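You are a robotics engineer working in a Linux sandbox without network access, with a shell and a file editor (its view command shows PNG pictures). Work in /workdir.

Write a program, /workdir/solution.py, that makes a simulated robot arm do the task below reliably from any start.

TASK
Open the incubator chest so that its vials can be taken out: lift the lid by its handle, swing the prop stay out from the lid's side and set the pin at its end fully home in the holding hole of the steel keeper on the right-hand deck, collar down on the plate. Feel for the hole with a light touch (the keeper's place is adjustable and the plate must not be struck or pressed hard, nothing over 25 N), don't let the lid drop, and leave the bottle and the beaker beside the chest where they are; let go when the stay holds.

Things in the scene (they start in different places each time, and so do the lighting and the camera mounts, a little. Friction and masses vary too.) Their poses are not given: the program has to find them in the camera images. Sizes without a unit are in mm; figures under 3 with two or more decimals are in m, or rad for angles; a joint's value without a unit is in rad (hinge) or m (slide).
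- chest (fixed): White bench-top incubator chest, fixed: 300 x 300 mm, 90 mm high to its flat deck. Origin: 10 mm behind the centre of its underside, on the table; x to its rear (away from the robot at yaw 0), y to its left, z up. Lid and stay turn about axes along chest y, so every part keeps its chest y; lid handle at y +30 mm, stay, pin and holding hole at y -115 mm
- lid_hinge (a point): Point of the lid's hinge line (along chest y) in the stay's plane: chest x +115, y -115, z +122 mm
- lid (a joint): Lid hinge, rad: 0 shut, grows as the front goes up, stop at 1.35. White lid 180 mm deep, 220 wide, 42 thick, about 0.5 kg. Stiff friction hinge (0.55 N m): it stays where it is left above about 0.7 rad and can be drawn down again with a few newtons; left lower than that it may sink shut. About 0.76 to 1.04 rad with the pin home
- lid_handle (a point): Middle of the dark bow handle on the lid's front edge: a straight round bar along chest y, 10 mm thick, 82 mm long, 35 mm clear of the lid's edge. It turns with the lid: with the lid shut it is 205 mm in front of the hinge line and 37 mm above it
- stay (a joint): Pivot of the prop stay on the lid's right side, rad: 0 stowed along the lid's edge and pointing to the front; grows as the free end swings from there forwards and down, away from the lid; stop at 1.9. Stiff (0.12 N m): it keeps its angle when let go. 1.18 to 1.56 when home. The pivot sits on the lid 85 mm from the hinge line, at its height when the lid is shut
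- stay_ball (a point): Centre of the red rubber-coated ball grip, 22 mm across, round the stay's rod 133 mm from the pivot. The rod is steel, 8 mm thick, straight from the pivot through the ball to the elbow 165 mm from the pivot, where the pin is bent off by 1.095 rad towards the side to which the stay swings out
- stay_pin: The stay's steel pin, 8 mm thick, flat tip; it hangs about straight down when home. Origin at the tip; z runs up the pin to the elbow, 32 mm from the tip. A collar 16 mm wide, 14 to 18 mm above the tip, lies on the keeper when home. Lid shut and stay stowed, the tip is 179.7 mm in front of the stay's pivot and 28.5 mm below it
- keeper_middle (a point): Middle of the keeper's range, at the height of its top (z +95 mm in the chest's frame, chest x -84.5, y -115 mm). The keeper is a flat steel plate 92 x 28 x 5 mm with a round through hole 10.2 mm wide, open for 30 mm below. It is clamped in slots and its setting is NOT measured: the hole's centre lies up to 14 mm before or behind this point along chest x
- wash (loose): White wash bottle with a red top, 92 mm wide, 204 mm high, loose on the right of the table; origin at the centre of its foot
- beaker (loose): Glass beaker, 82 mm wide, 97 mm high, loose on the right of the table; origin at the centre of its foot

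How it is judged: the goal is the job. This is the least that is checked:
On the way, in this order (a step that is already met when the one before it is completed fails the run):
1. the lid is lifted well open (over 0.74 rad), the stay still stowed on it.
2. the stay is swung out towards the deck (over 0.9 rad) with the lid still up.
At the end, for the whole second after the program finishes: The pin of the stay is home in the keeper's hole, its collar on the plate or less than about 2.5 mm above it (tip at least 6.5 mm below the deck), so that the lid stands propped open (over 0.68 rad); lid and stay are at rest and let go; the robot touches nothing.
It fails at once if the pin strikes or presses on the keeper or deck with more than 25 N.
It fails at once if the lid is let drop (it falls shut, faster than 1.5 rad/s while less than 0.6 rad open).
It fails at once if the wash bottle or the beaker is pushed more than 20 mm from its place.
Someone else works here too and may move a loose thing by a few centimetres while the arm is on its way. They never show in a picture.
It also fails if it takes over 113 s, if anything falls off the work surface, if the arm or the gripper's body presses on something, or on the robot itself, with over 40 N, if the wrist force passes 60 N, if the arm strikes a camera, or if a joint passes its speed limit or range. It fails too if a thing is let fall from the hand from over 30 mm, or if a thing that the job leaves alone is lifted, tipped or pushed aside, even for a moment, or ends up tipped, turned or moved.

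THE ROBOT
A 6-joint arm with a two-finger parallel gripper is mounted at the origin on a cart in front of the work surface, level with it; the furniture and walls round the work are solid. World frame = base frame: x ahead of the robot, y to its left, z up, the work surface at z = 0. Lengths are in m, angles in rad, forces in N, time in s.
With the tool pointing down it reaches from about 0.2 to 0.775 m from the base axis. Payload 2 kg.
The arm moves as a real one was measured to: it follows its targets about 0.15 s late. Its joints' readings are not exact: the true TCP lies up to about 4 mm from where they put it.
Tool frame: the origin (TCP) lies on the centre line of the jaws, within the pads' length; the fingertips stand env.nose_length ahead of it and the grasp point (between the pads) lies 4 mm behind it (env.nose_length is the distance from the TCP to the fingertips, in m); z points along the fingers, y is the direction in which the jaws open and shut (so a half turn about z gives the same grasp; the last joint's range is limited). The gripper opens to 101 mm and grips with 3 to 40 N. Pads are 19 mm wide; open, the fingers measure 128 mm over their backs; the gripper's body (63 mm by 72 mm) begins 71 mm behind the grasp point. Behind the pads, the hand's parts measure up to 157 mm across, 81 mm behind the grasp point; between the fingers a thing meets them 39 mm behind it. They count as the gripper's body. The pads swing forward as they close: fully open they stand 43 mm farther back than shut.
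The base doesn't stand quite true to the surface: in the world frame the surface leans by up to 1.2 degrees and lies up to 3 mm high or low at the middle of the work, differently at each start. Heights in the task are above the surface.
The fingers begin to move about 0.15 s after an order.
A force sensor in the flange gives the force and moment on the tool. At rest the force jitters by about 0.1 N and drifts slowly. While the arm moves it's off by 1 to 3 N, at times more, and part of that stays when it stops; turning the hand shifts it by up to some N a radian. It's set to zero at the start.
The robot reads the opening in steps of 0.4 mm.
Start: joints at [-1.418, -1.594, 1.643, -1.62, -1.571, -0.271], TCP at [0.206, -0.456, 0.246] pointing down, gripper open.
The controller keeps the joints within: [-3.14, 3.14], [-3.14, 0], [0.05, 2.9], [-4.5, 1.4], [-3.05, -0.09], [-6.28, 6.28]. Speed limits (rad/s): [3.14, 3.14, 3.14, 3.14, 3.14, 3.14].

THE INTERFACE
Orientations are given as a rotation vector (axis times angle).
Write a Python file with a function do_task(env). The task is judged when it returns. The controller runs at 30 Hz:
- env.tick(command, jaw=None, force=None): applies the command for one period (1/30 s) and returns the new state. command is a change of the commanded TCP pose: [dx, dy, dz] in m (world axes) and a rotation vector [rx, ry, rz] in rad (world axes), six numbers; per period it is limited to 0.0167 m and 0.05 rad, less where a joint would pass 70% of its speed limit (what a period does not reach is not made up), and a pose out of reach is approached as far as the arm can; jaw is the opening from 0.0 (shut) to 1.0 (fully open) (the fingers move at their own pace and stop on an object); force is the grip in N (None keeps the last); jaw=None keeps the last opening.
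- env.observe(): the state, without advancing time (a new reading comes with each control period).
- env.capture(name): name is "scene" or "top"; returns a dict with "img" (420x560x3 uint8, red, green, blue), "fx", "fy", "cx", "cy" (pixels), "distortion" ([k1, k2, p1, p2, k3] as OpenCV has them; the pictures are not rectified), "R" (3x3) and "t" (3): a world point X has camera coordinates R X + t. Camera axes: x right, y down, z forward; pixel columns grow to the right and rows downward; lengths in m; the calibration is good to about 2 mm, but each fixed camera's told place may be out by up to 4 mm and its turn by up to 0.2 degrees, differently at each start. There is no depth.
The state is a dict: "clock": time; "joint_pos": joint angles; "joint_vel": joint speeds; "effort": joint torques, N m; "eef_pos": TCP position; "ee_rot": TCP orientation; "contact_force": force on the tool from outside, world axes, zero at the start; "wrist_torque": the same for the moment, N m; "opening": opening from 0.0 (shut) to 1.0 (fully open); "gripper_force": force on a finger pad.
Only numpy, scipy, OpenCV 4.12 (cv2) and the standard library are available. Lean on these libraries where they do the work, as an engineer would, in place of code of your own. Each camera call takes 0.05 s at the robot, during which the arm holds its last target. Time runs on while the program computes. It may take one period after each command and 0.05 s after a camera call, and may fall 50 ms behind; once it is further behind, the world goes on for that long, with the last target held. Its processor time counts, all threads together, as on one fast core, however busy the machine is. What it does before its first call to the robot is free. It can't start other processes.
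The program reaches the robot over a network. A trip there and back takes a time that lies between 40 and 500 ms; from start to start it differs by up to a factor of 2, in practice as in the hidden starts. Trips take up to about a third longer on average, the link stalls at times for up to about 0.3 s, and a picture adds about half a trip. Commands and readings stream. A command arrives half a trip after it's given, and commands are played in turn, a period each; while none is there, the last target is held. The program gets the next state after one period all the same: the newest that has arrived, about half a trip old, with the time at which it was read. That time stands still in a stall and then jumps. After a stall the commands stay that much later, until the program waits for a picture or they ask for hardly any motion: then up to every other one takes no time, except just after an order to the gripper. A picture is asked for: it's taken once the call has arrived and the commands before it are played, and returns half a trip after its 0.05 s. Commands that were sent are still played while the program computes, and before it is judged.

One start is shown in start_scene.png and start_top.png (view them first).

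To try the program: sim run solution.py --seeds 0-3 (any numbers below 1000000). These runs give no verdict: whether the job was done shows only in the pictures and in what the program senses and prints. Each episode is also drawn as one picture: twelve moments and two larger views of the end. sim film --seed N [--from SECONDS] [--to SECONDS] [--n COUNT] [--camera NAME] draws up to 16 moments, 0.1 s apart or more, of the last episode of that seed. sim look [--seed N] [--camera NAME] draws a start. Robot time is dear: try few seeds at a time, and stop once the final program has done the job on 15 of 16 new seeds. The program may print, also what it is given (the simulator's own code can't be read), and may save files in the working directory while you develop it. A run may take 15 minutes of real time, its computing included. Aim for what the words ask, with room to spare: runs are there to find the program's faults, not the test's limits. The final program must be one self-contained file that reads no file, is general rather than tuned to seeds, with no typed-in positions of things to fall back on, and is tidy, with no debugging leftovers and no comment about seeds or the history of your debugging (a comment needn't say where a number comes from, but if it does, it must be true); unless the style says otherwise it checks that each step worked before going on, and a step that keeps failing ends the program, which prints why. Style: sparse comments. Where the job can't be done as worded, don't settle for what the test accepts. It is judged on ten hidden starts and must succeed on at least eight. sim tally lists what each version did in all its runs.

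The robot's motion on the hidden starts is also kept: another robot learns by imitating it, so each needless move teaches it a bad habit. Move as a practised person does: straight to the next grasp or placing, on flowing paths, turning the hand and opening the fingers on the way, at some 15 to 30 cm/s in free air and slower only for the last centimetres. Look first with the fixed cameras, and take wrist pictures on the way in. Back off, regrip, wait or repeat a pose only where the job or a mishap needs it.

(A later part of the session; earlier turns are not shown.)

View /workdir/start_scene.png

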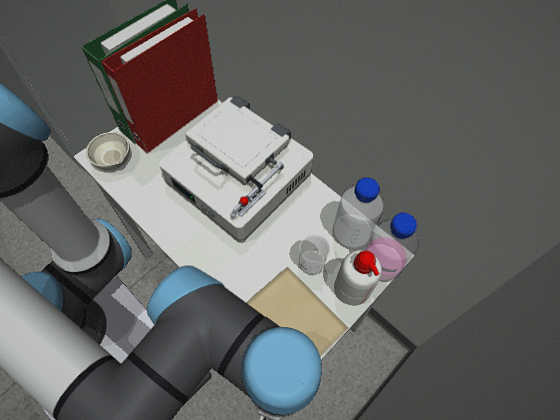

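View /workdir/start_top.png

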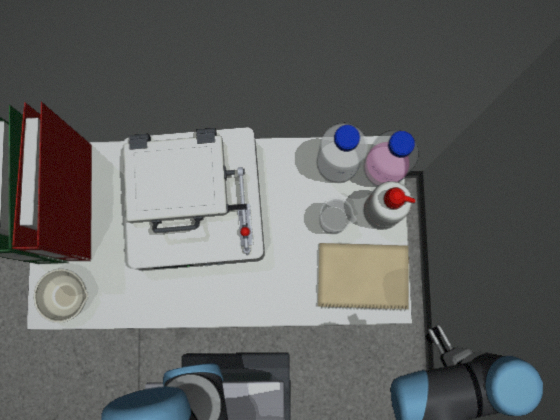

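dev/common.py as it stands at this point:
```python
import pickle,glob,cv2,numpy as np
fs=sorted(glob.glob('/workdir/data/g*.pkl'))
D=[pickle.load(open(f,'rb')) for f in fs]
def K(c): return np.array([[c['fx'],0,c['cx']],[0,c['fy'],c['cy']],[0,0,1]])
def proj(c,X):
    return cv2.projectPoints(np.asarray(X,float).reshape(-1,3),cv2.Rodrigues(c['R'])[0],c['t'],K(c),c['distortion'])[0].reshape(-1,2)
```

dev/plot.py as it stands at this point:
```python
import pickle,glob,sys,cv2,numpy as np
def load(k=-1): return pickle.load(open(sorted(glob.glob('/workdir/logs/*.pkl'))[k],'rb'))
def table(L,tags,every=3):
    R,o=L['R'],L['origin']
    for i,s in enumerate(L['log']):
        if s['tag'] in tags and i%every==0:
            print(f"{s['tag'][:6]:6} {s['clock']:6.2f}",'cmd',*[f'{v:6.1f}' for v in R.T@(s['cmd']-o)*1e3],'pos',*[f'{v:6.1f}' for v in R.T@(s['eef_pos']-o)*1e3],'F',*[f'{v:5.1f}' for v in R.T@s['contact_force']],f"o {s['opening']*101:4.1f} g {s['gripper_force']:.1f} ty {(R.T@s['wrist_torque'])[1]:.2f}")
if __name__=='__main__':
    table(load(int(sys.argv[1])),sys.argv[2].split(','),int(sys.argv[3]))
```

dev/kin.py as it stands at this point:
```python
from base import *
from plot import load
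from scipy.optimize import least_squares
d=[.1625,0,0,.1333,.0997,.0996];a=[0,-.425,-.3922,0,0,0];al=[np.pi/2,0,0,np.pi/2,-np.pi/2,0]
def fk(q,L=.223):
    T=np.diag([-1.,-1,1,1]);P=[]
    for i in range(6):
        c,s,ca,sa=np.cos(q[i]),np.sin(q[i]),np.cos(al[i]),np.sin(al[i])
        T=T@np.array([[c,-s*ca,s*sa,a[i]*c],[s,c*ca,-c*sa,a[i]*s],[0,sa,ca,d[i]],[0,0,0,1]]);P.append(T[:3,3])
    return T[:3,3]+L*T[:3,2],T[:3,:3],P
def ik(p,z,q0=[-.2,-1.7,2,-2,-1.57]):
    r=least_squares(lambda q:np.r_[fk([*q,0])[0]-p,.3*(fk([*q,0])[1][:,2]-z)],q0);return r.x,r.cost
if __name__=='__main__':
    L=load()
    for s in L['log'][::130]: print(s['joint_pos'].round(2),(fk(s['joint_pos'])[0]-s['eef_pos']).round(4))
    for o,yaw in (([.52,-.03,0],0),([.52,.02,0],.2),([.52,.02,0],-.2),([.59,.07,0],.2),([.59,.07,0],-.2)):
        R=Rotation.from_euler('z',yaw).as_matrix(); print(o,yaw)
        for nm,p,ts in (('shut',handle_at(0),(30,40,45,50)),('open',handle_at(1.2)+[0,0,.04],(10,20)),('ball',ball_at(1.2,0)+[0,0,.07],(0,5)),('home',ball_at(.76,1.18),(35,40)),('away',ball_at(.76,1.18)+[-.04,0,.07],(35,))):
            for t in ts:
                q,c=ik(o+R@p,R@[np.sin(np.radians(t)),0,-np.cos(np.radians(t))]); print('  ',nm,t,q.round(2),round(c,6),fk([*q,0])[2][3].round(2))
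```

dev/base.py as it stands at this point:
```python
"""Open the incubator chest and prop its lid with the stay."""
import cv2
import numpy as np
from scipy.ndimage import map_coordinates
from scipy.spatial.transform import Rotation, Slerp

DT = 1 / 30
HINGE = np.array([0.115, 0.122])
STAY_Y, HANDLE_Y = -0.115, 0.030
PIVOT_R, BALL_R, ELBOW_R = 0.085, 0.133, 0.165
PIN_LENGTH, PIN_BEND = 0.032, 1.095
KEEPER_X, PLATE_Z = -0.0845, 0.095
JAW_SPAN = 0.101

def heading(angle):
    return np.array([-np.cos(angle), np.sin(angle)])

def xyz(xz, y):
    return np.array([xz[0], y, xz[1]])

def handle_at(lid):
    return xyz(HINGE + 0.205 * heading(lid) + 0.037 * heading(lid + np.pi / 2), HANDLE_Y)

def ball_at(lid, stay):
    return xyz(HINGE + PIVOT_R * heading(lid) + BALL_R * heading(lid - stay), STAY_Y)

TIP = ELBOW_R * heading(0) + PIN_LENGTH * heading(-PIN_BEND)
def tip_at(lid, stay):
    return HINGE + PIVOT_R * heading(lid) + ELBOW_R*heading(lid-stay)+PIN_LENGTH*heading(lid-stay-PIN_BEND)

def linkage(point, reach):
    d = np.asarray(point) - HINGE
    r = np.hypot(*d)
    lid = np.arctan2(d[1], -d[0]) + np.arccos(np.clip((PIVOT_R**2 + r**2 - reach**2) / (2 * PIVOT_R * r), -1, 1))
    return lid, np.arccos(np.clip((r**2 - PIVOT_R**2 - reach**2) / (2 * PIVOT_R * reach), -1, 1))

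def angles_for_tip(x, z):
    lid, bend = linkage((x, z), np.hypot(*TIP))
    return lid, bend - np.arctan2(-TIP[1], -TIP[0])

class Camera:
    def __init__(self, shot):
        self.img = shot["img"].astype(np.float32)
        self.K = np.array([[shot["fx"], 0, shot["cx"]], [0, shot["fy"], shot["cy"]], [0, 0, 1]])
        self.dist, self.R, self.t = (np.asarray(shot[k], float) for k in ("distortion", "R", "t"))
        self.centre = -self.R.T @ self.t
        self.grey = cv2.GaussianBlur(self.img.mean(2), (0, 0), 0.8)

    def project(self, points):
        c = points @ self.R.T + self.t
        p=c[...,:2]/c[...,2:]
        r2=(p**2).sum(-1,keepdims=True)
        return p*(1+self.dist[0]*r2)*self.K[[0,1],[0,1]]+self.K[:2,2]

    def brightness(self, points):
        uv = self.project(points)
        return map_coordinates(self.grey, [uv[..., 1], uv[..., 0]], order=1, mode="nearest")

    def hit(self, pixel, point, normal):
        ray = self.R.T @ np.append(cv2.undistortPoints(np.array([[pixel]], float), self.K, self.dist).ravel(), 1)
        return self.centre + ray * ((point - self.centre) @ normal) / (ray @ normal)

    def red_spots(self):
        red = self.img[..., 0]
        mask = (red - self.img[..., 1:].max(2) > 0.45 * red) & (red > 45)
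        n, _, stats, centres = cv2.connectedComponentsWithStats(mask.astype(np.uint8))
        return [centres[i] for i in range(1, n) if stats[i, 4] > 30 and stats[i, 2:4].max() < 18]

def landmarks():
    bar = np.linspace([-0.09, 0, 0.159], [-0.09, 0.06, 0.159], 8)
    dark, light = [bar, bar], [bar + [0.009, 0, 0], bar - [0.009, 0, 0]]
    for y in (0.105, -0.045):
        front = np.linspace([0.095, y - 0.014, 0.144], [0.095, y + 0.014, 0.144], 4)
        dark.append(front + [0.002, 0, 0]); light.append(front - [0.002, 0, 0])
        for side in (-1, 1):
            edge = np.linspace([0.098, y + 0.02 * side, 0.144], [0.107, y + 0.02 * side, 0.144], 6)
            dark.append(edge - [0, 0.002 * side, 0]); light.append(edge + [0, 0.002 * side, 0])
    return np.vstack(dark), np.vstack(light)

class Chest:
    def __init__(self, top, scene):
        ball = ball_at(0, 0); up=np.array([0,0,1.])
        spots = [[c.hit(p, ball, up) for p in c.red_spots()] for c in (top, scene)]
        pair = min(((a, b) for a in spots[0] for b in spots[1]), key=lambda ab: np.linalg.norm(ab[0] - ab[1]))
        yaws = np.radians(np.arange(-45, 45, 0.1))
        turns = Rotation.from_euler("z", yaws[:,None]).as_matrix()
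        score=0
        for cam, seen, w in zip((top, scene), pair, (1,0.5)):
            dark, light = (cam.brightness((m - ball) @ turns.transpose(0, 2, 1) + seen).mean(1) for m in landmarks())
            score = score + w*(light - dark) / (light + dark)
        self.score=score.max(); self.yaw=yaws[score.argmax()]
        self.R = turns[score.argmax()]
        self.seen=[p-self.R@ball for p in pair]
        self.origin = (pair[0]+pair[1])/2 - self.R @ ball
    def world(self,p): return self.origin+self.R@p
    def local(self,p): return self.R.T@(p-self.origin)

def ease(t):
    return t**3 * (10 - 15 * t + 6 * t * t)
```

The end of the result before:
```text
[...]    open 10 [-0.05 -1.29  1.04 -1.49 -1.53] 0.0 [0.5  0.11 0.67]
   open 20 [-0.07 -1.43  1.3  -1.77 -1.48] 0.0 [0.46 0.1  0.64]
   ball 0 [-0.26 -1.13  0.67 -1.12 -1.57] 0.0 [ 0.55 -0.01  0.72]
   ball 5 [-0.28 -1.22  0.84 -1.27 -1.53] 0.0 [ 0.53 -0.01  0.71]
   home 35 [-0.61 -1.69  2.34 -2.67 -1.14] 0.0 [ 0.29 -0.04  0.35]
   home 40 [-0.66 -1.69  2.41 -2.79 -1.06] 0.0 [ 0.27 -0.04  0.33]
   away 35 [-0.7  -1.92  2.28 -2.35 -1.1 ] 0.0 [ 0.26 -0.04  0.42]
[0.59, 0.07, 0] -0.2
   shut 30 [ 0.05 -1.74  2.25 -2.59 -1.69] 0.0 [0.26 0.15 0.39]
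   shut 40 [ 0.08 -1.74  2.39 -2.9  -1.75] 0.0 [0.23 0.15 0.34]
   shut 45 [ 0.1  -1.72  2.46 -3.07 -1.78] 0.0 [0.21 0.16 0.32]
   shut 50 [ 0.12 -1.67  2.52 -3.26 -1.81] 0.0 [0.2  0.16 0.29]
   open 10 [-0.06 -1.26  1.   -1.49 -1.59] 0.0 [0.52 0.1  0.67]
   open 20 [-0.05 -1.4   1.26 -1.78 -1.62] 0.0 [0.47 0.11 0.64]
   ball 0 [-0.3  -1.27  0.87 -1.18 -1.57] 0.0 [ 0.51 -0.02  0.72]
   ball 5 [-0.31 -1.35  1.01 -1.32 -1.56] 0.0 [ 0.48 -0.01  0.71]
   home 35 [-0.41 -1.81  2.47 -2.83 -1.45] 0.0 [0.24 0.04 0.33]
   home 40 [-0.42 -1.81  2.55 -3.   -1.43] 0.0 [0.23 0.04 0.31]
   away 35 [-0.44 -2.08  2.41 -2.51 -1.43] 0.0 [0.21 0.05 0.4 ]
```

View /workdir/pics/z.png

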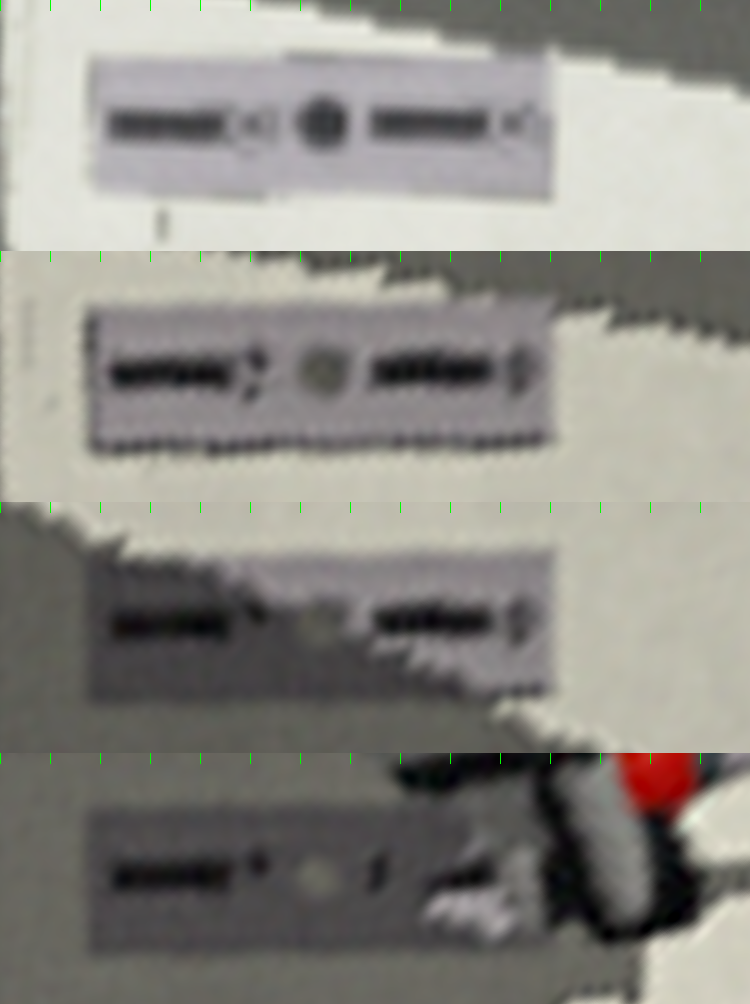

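```bash
cd /workdir; cat > solution.py <<'E'
"""Open the incubator chest and prop its lid with the stay.

Lengths are in m. A lid or stay angle is measured from chest -x towards chest +z.
"""
import cv2
import numpy as np
from scipy.interpolate import BSpline
from scipy.ndimage import map_coordinates
from scipy.spatial.transform import Rotation, Slerp

DT = 1 / 30
JAW_SPAN = 0.101
TRIES = 3

HINGE = np.array([0.115, 0.122])
HANDLE_Y, STAY_Y = 0.030, -0.115
PIVOT_REACH, BALL_REACH, ELBOW_REACH = 0.085, 0.133, 0.165
PIN_LENGTH, PIN_BEND, PIN_DEPTH = 0.032, 1.095, 0.014
KEEPER_X, KEEPER_PLAY, PLATE_Z = -0.0845, 0.014, 0.095
BAR_SIZE, BALL_SIZE = 0.010, 0.022

LID_OPEN = 1.21
BAR_TILT, BALL_TILT = (0.73, 0.21), (0.05, 0.61)  # hand's lean from upright, at start and end
BAR_INSET, BALL_INSET = (0.007, 0.003), 0.004  # how far behind the TCP each is held
BAR_GRIP, BALL_GRIP = 6.0, 7.0  # light, so that the pads slip before anything is forced
OPENING = 0.046
HOVER, RUN_UP = 0.005, 0.007  # the pin arrives this far above the plate and behind the hole
TOUCH, MAX_FORCE = 5.0, 32.0


class Mishap(Exception):
    """A step did not work and may be tried again."""


class Abort(Exception):
    """It is not safe to go on."""


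# ---------------------------------------------------------------- mechanism

def heading(angle):
    return np.array([-np.cos(angle), np.sin(angle)])


def handle_at(lid):
    x, z = HINGE + 0.205 * heading(lid) + 0.037 * heading(lid + np.pi / 2)
    return np.array([x, HANDLE_Y, z])


def ball_at(lid, stay):
    x, z = HINGE + PIVOT_REACH * heading(lid) + BALL_REACH * heading(lid - stay)
    return np.array([x, STAY_Y, z])


def tip_at(lid, stay):
    return (HINGE + PIVOT_REACH * heading(lid) + ELBOW_REACH * heading(lid - stay)
            + PIN_LENGTH * heading(lid - stay - PIN_BEND))


def linkage(point, reach):
    """Lid and stay angles that put a point of the rod, `reach` from the pivot, at (x, z)."""
    dx, dz = np.asarray(point) - HINGE
    span = np.hypot(dx, dz)
    stay = np.arccos(np.clip((span**2 - PIVOT_REACH**2 - reach**2) / (2 * PIVOT_REACH * reach), -1, 1))
    lid = np.arctan2(dz, -dx) + np.arctan2(reach * np.sin(stay), PIVOT_REACH + reach * np.cos(stay))
    return lid, stay


def angles_for_tip(tip):
    along, across = ELBOW_REACH + PIN_LENGTH * np.cos(PIN_BEND), PIN_LENGTH * np.sin(PIN_BEND)
    lid, stay = linkage(tip, np.hypot(along, across))
    return lid, stay - np.arctan2(across, along)


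# ---------------------------------------------------------------- vision

class Picture:
    def __init__(self, env, camera):
        shot = env.capture(camera)
        self.rgb = shot["img"].astype(np.float32)
        self.grey = cv2.GaussianBlur(self.rgb.mean(2), (0, 0), 0.6) + 1
        self.K = np.array([[shot["fx"], 0, shot["cx"]], [0, shot["fy"], shot["cy"]], [0, 0, 1]])
        self.dist, self.R, self.t = (np.asarray(shot[k], float) for k in ("distortion", "R", "t"))

    def project(self, points):
        pixels, _ = cv2.projectPoints(points.reshape(-1, 3), cv2.Rodrigues(self.R)[0], self.t, self.K, self.dist)
        return pixels.reshape(*points.shape[:-1], 2)

    def brightness(self, points):
        pixels = self.project(points)
        return map_coordinates(self.grey, [pixels[..., 1], pixels[..., 0]], order=1, mode="nearest")

    def at_height(self, pixel, z):
        ray = self.R.T @ np.append(cv2.undistortPoints(pixel.reshape(1, 1, 2), self.K, self.dist), 1)
        eye = -self.R.T @ self.t
        return eye + ray * (z - eye[2]) / ray[2]

    def red_balls(self):
        """Centres of ball-sized red spots; the enclosing circle tolerates a partly hidden one."""
        red = self.rgb[..., 0]
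        mask = (red - self.rgb[..., 1:].max(2) > 0.45 * red) & (red > 40)
        count, labels, stats, _ = cv2.connectedComponentsWithStats(mask.astype(np.uint8))
        spots = [i for i in range(1, count) if stats[i, 4] >= 20 and stats[i, 2:4].max() < 18]
        return [np.array(cv2.minEnclosingCircle(cv2.findNonZero((labels == i).astype(np.uint8)))[0]) for i in spots]


def lid_marks():
    """Dark points on the shut lid's handle and hinge leaves, and light points beside them."""
    bar = np.linspace(handle_at(0) - [0, 0.03, 0], handle_at(0) + [0, 0.03, 0], 5)
    dark, light = [bar, bar], [bar + [0.009, 0, 0], bar - [0.009, 0, 0]]
    for y in (HANDLE_Y - 0.075, HANDLE_Y + 0.075):
        edges = [((0.095, y - 0.014), (0.095, y + 0.014), (0.002, 0, 0)),
                 ((0.098, y - 0.020), (0.107, y - 0.020), (0, 0.002, 0)),
                 ((0.098, y + 0.020), (0.107, y + 0.020), (0, -0.002, 0))]
        for start, end, inward in edges:
            edge = np.linspace((*start, 0.144), (*end, 0.144), 4)
            dark.append(edge + inward)
            light.append(edge - inward)
    return np.vstack(dark), np.vstack(light)


class Chest:
    """The chest's pose, found while it is shut from the red ball and the lid's dark parts."""

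    def __init__(self, env):
        self.env = env
        pictures = Picture(env, "top"), Picture(env, "scene")
        ball = ball_at(0, 0)
        in_top, in_scene = ([p.at_height(spot, ball[2]) for spot in p.red_balls()] for p in pictures)
        pairs = [(a, b) for a in in_top for b in in_scene if np.linalg.norm(a - b) < 0.025]
        if not pairs:
            raise Mishap("the stay's red ball is not seen by both cameras")

        def contrast(pair, yaws):
            turns = Rotation.from_rotvec(np.outer(-yaws, [0, 0, 1])).as_matrix()
            total = 0
            for picture, seen, weight in zip(pictures, pair, (2 / 3, 1 / 3)):
                dark, light = (picture.brightness((m - ball) @ turns + seen).mean(1) for m in lid_marks())
                total = total + weight * (light - dark) / (light + dark)
            return total.max(), yaws[total.argmax()], pair

        _, yaw, pair = max((contrast(p, np.arange(-0.7, 0.7, 0.014)) for p in pairs), key=lambda fit: fit[0])
        score, yaw, _ = contrast(pair, yaw + np.arange(-0.014, 0.014, 0.001))
        if score < 0.15:
            raise Mishap("the lid's handle and hinges are not seen beside the red ball")
        self.turn = Rotation.from_rotvec([0, 0, yaw])
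        self.axes = self.turn.as_matrix()
        self.origin = (pair[0] + pair[1]) / 2 - self.axes @ ball
        # Later pictures are read against the same camera's own origin, which cancels its error.
        self.scene_origin = pair[1] - self.axes @ ball

    def hand(self, tilt, jaws_along_x=False):
        return self.turn * Rotation.from_euler("xzy", [np.pi, -np.pi / 2 if jaws_along_x else 0, -tilt])

    def tcp(self, point, hand, inset):
        return self.origin + self.axes @ point + hand.apply([0, 0, inset])

    def held_point(self, tcp, hand, inset):
        return (tcp - hand.apply([0, 0, inset]) - self.origin) @ self.axes

    def in_scene(self, points):
        return self.scene_origin + np.asarray(points) @ self.axes.T

    def match_ball(self, picture, places):
        """Index of the chest-frame place at which the ball is seen, or None."""
        spots = picture.red_balls()
        if not spots:
            return None
        misses = np.linalg.norm(picture.project(self.in_scene(places))[:, None] - spots, axis=2).min(1)
        return misses.argmin() if misses.min() < 5 else None

    def lid_angle(self, picture):
        """The lid's angle if it is well open with the stay stowed, else None."""
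        angles = np.arange(0.8, 1.38, 0.002)
        index = self.match_ball(picture, [ball_at(a, 0) for a in angles])
        return None if index is None else angles[index]

    def hole_guess(self, picture):
        """Chest x of the hole, from the keeper's two dark slots; None if they are unclear."""
        xs = KEEPER_X + np.arange(-0.060, 0.060, 0.0005)
        xs = xs[abs(abs(xs - KEEPER_X) - 0.026) > 0.007]  # leave out the clamping screws
        ys = STAY_Y + np.arange(-8, 9) * 0.001
        grid = np.stack(np.broadcast_arrays(xs, ys[:, None], PLATE_Z), -1)
        shade = np.log(picture.brightness(self.in_scene(grid)))
        groove = (np.minimum(shade[:-12], shade[12:]) - shade[6:-6]).max(0)
        holes = KEEPER_X + np.arange(-KEEPER_PLAY - 0.002, KEEPER_PLAY + 0.002, 0.00025)
        slots = abs(abs(xs - holes[:, None]) - 0.026) < 0.016
        fits = np.corrcoef(groove, slots)[0, 1:]
        return holes[fits.argmax()] if fits.max() > 0.6 else None


# ---------------------------------------------------------------- motion

def smoothstep(t):
    t = np.clip(t, 0, 1)
    return t * t * (3 - 2 * t)


def pace(length, speed, rise=0.6, fall=0.9):
    """Share of a path covered after each period, with eased start and stop."""
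    duration = max(length / speed + (rise + fall) / 2, rise + fall)
    t = np.arange(DT / 2, duration, DT)
    covered = np.cumsum(smoothstep(t / rise) * smoothstep((duration - t) / fall))
    return covered / covered[-1]


class Arm:
    def __init__(self, env):
        self.env = env
        self.state = env.observe()
        self.pos = np.array(self.state["eef_pos"])
        self.rot = Rotation.from_rotvec(self.state["ee_rot"])
        self.stale = 0

    @property
    def opening(self):
        return self.state["opening"] * JAW_SPAN

    def holds(self, size, slack=0.005):
        return self.state["gripper_force"] > 1.5 and size - 0.004 < self.opening < size + slack

    def behind(self, distance):
        return self.pos - self.rot.apply([0, 0, distance])

    def step(self, pos=None, rot=None, opening=None, grip=None):
        shift = np.zeros(3) if pos is None else pos - self.pos
        twist = np.zeros(3) if rot is None else (rot * self.rot.inv()).as_rotvec()
        shift *= 0.016 / max(np.linalg.norm(shift), 0.016)
        twist *= 0.048 / max(np.linalg.norm(twist), 0.048)
        self.pos, self.rot = self.pos + shift, Rotation.from_rotvec(twist) * self.rot
        clock = self.state["clock"]
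        jaw = None if opening is None else opening / JAW_SPAN
        self.state = self.env.tick(np.r_[shift, twist], jaw=jaw, force=grip)
        self.stale = self.stale + 1 if self.state["clock"] == clock else 0
        if np.linalg.norm(self.state["contact_force"]) > MAX_FORCE:
            raise Abort("the hand met too much resistance")

    def wait(self, seconds, until=lambda: False):
        for _ in range(round(seconds / DT)):
            if until():
                return True
            self.step()
        return until()

    def glide(self, points, speed, rot=None, turning=(0.0, 0.8), opening=None, then_grip=None):
        """Move along the rounded polyline through `points`; `then_grip` closes the jaws on arrival."""
        corners = np.array([self.pos, *points])
        order = min(2, len(points))
        knots = np.r_[[0] * order, np.linspace(0, 1, len(corners) - order + 1), [1] * order]
        curve = BSpline(knots, corners, order)
        u = np.linspace(0, 1, 300)
        arc = np.r_[0, np.cumsum(np.linalg.norm(np.diff(curve(u), axis=0), axis=1))]
        path = curve(np.interp(pace(arc[-1], speed) * arc[-1], arc, u))
        turn = Slerp([0, 1], Rotation.concatenate([self.rot, self.rot if rot is None else rot]))
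        rots = turn(smoothstep((np.linspace(0, 1, len(path)) - turning[0]) / (turning[1] - turning[0])))
        for i, pos in enumerate(path):
            closing = then_grip is not None and i == len(path) - 3
            self.step(pos, rots[i], 0.0 if closing else opening, then_grip if closing else None)
            opening = None

    def release(self):
        self.step(opening=OPENING)
        self.wait(0.2)

    def withdraw(self, distance):
        self.release()
        self.wait(0.2)
        self.glide([self.behind(distance)], 0.2)


class Stay:
    """The stay, held by its ball and steered by the pin's tip (chest x, z)."""

    def __init__(self, arm, chest):
        self.arm, self.chest = arm, chest
        self.y = STAY_Y
        self.tip = None
        self.zero = np.zeros(2)

    def ball(self):
        state = self.arm.state
        return self.chest.held_point(state["eef_pos"], Rotation.from_rotvec(state["ee_rot"]), BALL_INSET)

    def felt_tip(self):
        return tip_at(*linkage(self.ball()[::2], BALL_REACH))

    def force(self):
        return (self.arm.state["contact_force"] @ self.chest.axes)[::2] - self.zero

    def put(self, lid, stay, tilt=BALL_TILT[1]):
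        # The stay cannot yield sideways, so the hand follows its plane.
        side = self.arm.state["contact_force"] @ self.chest.axes[:, 1]
        off_centre = max(self.arm.opening - BALL_SIZE, 0) / 2 * np.clip(side / 5, -1, 1)
        self.y += (self.ball()[1] + side / 13000 + off_centre - self.y) * DT / 0.3
        ball, hand = ball_at(lid, stay), self.chest.hand(tilt)
        ball[1] = self.y
        self.tip = tip_at(lid, stay)
        self.arm.step(self.chest.tcp(ball, hand, BALL_INSET), hand)

    def creep(self, vx, vz):
        """One period at the given tip velocity; stands still while the link is stalled."""
        if not self.arm.holds(BALL_SIZE):
            raise Abort("the ball slipped from the fingers")
        moving = self.arm.stale < 2
        self.put(*angles_for_tip(self.tip + np.array([vx, vz]) * DT * moving))

    def carry(self, tip, speed):
        start = self.tip
        for share in pace(np.linalg.norm(tip - start), speed, 0.3, 0.3):
            self.put(*angles_for_tip(start + share * (tip - start)))


# ---------------------------------------------------------------- the job

def grasp_handle(arm, chest):
    hand = chest.hand(BAR_TILT[0], jaws_along_x=True)
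    goal, axis = chest.tcp(handle_at(0), hand, BAR_INSET[0]), hand.apply([0, 0, 1])
    far = np.linalg.norm(goal - arm.pos) > 0.15
    via = [goal - 0.10 * axis + [0, 0, 0.02], goal - 0.03 * axis] if far else []
    arm.glide([*via, goal], 0.28, hand, opening=OPENING, then_grip=BAR_GRIP)
    if not arm.wait(1.5, lambda: arm.holds(BAR_SIZE, 0.016)):
        arm.withdraw(0.05)
        raise Mishap("the fingers did not close on the handle")


def lift_lid(arm, chest):
    """Lift the lid and let go of it; returns its angle and a guess at the hole's place."""
    for share in pace(0.208 * LID_OPEN, 0.16, 0.8, 0.8):
        hand = chest.hand(np.interp(share, [0, 1], BAR_TILT), jaws_along_x=True)
        arm.step(chest.tcp(handle_at(share * LID_OPEN), hand, np.interp(share, [0, 1], BAR_INSET)), hand)
    if not arm.holds(BAR_SIZE):
        raise Abort("the handle slipped from the fingers")
    arm.release()
    lid, hole = attempt(inspect_open_lid, chest)
    # The bar was centred between the jaws, which tells where the chest is for the arm.
    jaws = arm.rot.apply([0, 1, 0])
    chest.origin = chest.origin + jaws * (jaws @ (arm.pos - chest.tcp(handle_at(lid), arm.rot, 0)))
    return lid, hole


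def inspect_open_lid(chest):
    picture = Picture(chest.env, "scene")
    lid = chest.lid_angle(picture)
    if lid is None:
        raise Mishap("the lid is not seen standing open with the stay stowed")
    return lid, chest.hole_guess(picture)


def grasp_ball(arm, chest, lid):
    hand = chest.hand(BALL_TILT[0])
    goal, axis = chest.tcp(ball_at(lid, 0), hand, BALL_INSET), hand.apply([0, 0, 1])
    far = np.linalg.norm(goal - arm.pos) > 0.10
    via = [arm.behind(0.065), goal - 0.08 * axis, goal - 0.045 * axis] if far else []
    arm.glide([*via, goal], 0.16, hand, turning=(0.12, 0.86), then_grip=BALL_GRIP)
    if not arm.wait(1.5, lambda: arm.holds(BALL_SIZE, 0.016)):
        arm.withdraw(0.04)
        raise Mishap("the fingers did not close on the stay's ball")


def swing_stay(stay, lid, start_x):
    end_lid, end_stay = angles_for_tip([start_x, PLATE_Z + HOVER])
    for share in pace(BALL_REACH * end_stay, 0.16, 0.7, 0.9):
        stay.put(lid + (end_lid - lid) * share**2, end_stay * share, np.interp(share, [0, 1], BALL_TILT))
    if not stay.arm.holds(BALL_SIZE):
        raise Abort("the ball slipped from the fingers")


def touch_down(stay):
    """Lower the pin until it meets something; returns the tip's height there."""
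    recent = []
    while stay.tip[1] > PLATE_Z - PIN_DEPTH - 0.008:
        stay.creep(0, -0.004)
        recent.append(stay.force())
        if len(recent) < 14:
            continue
        # The sensor's offset wanders, so contact is a rise over the last half second.
        unloaded = np.median(recent[-14:-5], axis=0)
        if recent[-1][1] - unloaded[1] > 2.5:
            stay.zero = stay.zero + unloaded
            level = stay.felt_tip()[1]
            stay.tip[1] = level - 0.0005
            return level
    raise Abort("the pin met nothing where the keeper should be")


def slide_to_hole(stay, level, end_x):
    """Draw the pin forward under a light press until it sinks; returns the plate's level there."""
    pressed = True
    for _ in range(round(20 / DT)):
        (pull, press), (x, z) = stay.force(), stay.felt_tip()
        if z < level - 0.0025:
            return level
        if x < end_x:
            break
        if press > 0.4 * TOUCH and pull < 8:
            pressed, level = True, max(z, level - 0.0005 * DT)
            stay.creep(-0.005, 0.00012 * (press - TOUCH))
        else:
            if pressed:
                # The reading is late: return to just past where the pin lost the plate.
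                pressed, stay.tip[0] = False, x - 0.0008
            stay.creep(0, -0.003 if press < TOUCH else 0)
    return None


def push_home(stay, level):
    """Lower the pin in the hole until the collar lies on the plate."""
    for _ in range(round(8 / DT)):
        (pull, press), depth = stay.force(), level - stay.felt_tip()[1]
        if depth > PIN_DEPTH - 0.002 and press > 0.8 * TOUCH:
            return True
        speed = 0.012 if level - stay.tip[1] < PIN_DEPTH - 0.002 else 0.003
        stay.creep(0.00012 * pull, -speed * np.clip(2 - 2 * press / TOUCH, -0.2, 1))
    return False


def seat_pin(stay, hole):
    whole_range = KEEPER_X + KEEPER_PLAY + RUN_UP + 0.003, KEEPER_X - KEEPER_PLAY - 0.010
    end_x = whole_range[1] if hole is None else hole - 0.012
    for tries_left in reversed(range(TRIES)):
        level = touch_down(stay)
        if level < PLATE_Z - PIN_DEPTH + 0.005:
            return
        found = slide_to_hole(stay, level, end_x)
        if found is not None and push_home(stay, found):
            return
        print("the pin did not go home")
        stay.carry(np.array([stay.tip[0], level + HOVER]), 0.03)
        if tries_left:
            stay.carry(np.array([whole_range[0], level + HOVER]), 0.05)
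            end_x = whole_range[1]
    raise Abort("the pin could not be set in the keeper's hole")


def check_propped(chest, hole_x):
    heights = np.arange(PLATE_Z - PIN_DEPTH - 0.004, PLATE_Z, 0.001)
    places = [ball_at(*angles_for_tip([hole_x, z])) for z in heights]
    if chest.match_ball(Picture(chest.env, "scene"), places) is None:
        raise Mishap("the stay is not seen standing in the keeper")


def attempt(step, *args):
    for _ in range(TRIES):
        try:
            return step(*args)
        except Mishap as mishap:
            print(mishap)
    raise Abort(f"that went wrong {TRIES} times")


def do_task(env):
    try:
        chest = attempt(Chest, env)
        arm = Arm(env)
        attempt(grasp_handle, arm, chest)
        lid, hole = lift_lid(arm, chest)
        attempt(grasp_ball, arm, chest, lid)
        stay = Stay(arm, chest)
        swing_stay(stay, lid, (KEEPER_X + KEEPER_PLAY if hole is None else hole) + RUN_UP)
        seat_pin(stay, hole)
        arm.withdraw(0.08)
        attempt(check_propped, chest, stay.tip[0])
        print("the lid stands propped on the stay")
    except Abort as reason:
        print(f"stopped: {reason}")
E
cat > dev/wrap.py <<'E'

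import pickle as _pk, time as _t
_G=dict(log=[],shots={},tag='',ev={})
def _tagged(name):
    f=globals()[name]
    def g(*a,**k):
        _G['tag']=name; r=f(*a,**k); _G['tag']='after_'+name[:3]
        _G['ev'].setdefault(name,[]).append(r); return r
    globals()[name]=g
for _n in 'grasp_handle lift_lid grasp_ball swing_stay touch_down slide_to_hole push_home'.split(): _tagged(_n)
def _keep(cls,key):
    i=cls.__init__
    def g(self,*a): i(self,*a); _G[key]=self
    cls.__init__=g
_keep(Chest,'chest');_keep(Arm,'arm');_keep(Stay,'stay')
class _Env:
    def __init__(s,e): s.e=e; s.nose_length=e.nose_length
    def observe(s): return s.e.observe()
    def capture(s,n):
        r=s.e.capture(n); _G['shots'][f"{n}{len(_G['shots'])}"]=r; return r
    def tick(s,c,jaw=None,force=None):
        st=s.e.tick(c,jaw=jaw,force=force); y=_G.get('stay')
        _G['log'].append(dict(st,cmd=_G['arm'].pos.copy(),tag=_G['tag'],tip=None if y is None or y.tip is None else y.tip.copy(),zero=None if y is None else y.zero,origin=_G['chest'].origin))
        return st
_do=do_task
def do_task(env):
    try: _do(_Env(env))
    finally:
        c=_G['chest']
        _G['shots']['topend']=env.capture('top')
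        _pk.dump(dict(log=_G['log'],shots=_G['shots'],ev=_G['ev'],origin=c.origin,R=c.axes,scene_origin=c.scene_origin),open(f'/workdir/logs/{int(_t.time()*1000)}.pkl','wb'))
        print(np.round(c.origin,3),round(np.degrees(c.turn.as_rotvec()[2]),1),{k:v for k,v in _G['ev'].items() if v[0] is not None})
E
cat > dev/off.py <<'E'
import sys,time; sys.path.insert(0,'/workdir')
from common import D
from plot import load
from solution import *
import solution
class E:
    def __init__(s,d): s.d=d
    def capture(s,n): return s.d[n]
for d in D:
    t=time.process_time(); c=Chest(E(d)); print(c.origin.round(4),np.degrees(c.turn.as_rotvec()[2]).round(2),round(time.process_time()-t,3))
L=load(0); c=Chest(E(dict(top=L['shots']['top0'],scene=L['shots']['scene0'])))
for k in ('scene1','scene2'):
    t=time.process_time(); p=Picture(E(L['shots']),k); print(c.lid_angle(p),c.hole_guess(p),time.process_time()-t)
# joint speeds along the free moves
from kin import fk,least_squares
class M:
    def __init__(s): s.q=np.array([-1.418,-1.594,1.643,-1.62,-1.571,-.271]); s.p,R,_=fk(s.q); s.R=Rotation.from_matrix(R); s.Q=[s.q]; s.t=0; s.o=.1;s.V=[]
    def observe(s): return dict(clock=s.t,eef_pos=s.p,ee_rot=s.R.as_rotvec(),contact_force=np.zeros(3),opening=s.o,gripper_force=5)
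    def tick(s,c,jaw=None,force=None):
        s.p=s.p+c[:3]; s.R=Rotation.from_rotvec(c[3:])*s.R; s.t+=1; s.V.append([np.linalg.norm(c[:3])*30,np.linalg.norm(c[3:])])
        def f(q): p,R,_=fk(q); return np.r_[p-s.p,.3*(Rotation.from_matrix(R)*s.R.inv()).as_rotvec()]
        s.q=least_squares(f,s.q,method='lm').x; s.Q.append(s.q); return s.observe()
    def rep(s,n):
        Q=np.array(s.Q); print('  ',n,round(len(Q)/30,2),(abs(np.diff(Q,axis=0)).max(0)*30).round(2),'q3',Q[:,2].min().round(2),Q[:,2].max().round(2),np.max(s.V,0).round(3)); s.Q=[s.q]; s.V=[]
solution.inspect_open_lid=lambda c:(1.23,None)
for o,yaw in (([.52,-.03,0],0),([.52,.02,0],.22),([.52,0,0],-.22),([.595,.07,0],.22),([.595,-.03,0],.22),([.595,.07,0],-.22)):
    print(o,yaw); c.origin=np.array(o,float); c.turn=Rotation.from_rotvec([0,0,yaw]); c.axes=c.turn.as_matrix()
    m=M(); a=Arm(m); grasp_handle(a,c); m.rep('reach'); lift_lid(a,c); m.rep('lift'); m.o=.21; grasp_ball(a,c,1.23); m.rep('cross'); swing_stay(Stay(a,c),1.23,-.09); m.rep('swing'); a.withdraw(.08); m.rep('away')
E
cd dev; python3 off.py
```

```text
[0.559  0.0662 0.    ] 8.77 0.053
[ 0.5636 -0.0047 -0.    ] -10.54 0.037
[ 0.5443 -0.0011  0.    ] -8.94 0.037
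[ 0.5319 -0.0109 -0.    ] 1.43 0.037
[ 0.5767  0.021  -0.    ] -9.4 0.038
[ 0.5721  0.0475 -0.    ] -5.1 0.037
[ 0.5618  0.004  -0.    ] -2.98 0.039
[ 0.5603  0.0571 -0.    ] -6.02 0.04
[ 0.5773  0.001  -0.    ] 5.39 0.038
[ 0.5499  0.0676 -0.    ] 5.5 0.037
[ 0.582  -0.0088 -0.    ] -7.85 0.037
[0.5303 0.0165 0.    ] -10.2 0.037
1.2120000000000004 -0.09475 0.02001949199999986
1.2080000000000004 -0.09375 0.06116712899999999
[0.52, -0.03, 0] 0
   reach 2.83 [1.7  0.85 0.63 2.13 0.6  1.53] q3 1.64 2.66 [0.28 0.03]
   lift 2.63 [0.33 0.58 0.82 0.58 0.31 0.21] q3 1.43 2.66 [0.16  0.011]
   cross 2.4 [0.31 0.14 0.41 0.45 0.11 1.64] q3 1.11 1.43 [0.16  0.046]
   swing 1.93 [0.45 0.69 1.11 0.87 0.46 0.35] q3 1.29 2.45 [0.214 0.017]
   away 1.97 [0.19 0.34 0.11 0.54 0.07 0.21] q3 2.37 2.45 [0.107 0.   ]
[0.52, 0.02, 0] 0.22
   reach 2.9 [1.52 0.76 0.66 2.16 0.53 1.55] q3 1.64 2.64 [0.28  0.034]
   lift 2.63 [0.46 0.58 0.81 0.5  0.41 0.34] q3 1.44 2.64 [0.16  0.011]
   cross 2.4 [0.29 0.19 0.43 0.46 0.12 1.61] q3 1.06 1.44 [0.16  0.046]
   swing 1.93 [0.48 0.65 1.09 0.82 0.5  0.4 ] q3 1.25 2.39 [0.214 0.017]
   away 1.97 [0.19 0.3  0.11 0.51 0.05 0.21] q3 2.3 2.39 [0.107 0.   ]
[0.52, 0, 0] -0.22
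   reach 3.03 [1.91 1.05 0.63 1.47 1.04 1.3 ] q3 1.64 2.61 [0.28  0.025]
   lift 2.63 [0.02 0.54 0.81 0.87 0.02 0.01] q3 1.41 2.61 [0.16  0.011]
   cross 2.4 [0.33 0.06 0.38 0.42 0.11 1.68] q3 1.2 1.41 [0.16  0.046]
   swing 1.93 [0.3  0.73 1.1  0.98 0.31 0.22] q3 1.38 2.56 [0.214 0.017]
   away 1.97 [0.17 0.41 0.12 0.57 0.08 0.15] q3 2.47 2.56 [0.107 0.   ]
[0.595, 0.07, 0] 0.22
   reach 3.17 [1.18 0.86 0.55 1.41 0.47 0.88] q3 1.64 2.52 [0.28  0.031]
   lift 2.63 [0.23 0.56 0.92 0.82 0.25 0.13] q3 1.21 2.52 [0.16  0.011]
   cross 2.4 [0.26 0.18 0.47 0.46 0.11 1.6 ] q3 0.82 1.21 [0.16  0.046]
   swing 1.93 [0.34 0.68 1.25 1.07 0.41 0.26] q3 1.02 2.28 [0.214 0.017]
   away 1.97 [0.13 0.3  0.05 0.4  0.05 0.13] q3 2.24 2.28 [0.107 0.   ]
[0.595, -0.03, 0] 0.22
   reach 2.83 [0.91 0.71 0.55 1.43 0.51 0.73] q3 1.64 2.5 [0.28  0.034]
   lift 2.63 [0.34 0.55 0.89 0.67 0.36 0.23] q3 1.23 2.5 [0.16  0.011]
   cross 2.4 [0.24 0.26 0.54 0.48 0.12 1.57] q3 0.74 1.23 [0.16  0.046]
   swing 1.93 [0.39 0.65 1.22 0.97 0.47 0.31] q3 0.97 2.19 [0.214 0.017]
   away 1.97 [0.13 0.26 0.06 0.38 0.04 0.15] q3 2.14 2.19 [0.107 0.   ]
[0.595, 0.07, 0] -0.22
   reach 3.37 [1.29 0.86 0.56 0.97 0.65 0.72] q3 1.64 2.42 [0.28  0.022]
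   lift 2.63 [0.12 0.5  0.89 0.95 0.14 0.07] q3 1.17 2.4 [0.16  0.011]
   cross 2.4 [0.29 0.09 0.4  0.39 0.12 1.64] q3 1.01 1.19 [0.16  0.046]
   swing 1.93 [0.08 0.69 1.2  1.23 0.09 0.05] q3 1.19 2.42 [0.214 0.017]
   away 1.97 [0.04 0.35 0.06 0.4  0.02 0.03] q3 2.38 2.42 [0.107 0.   ]
```

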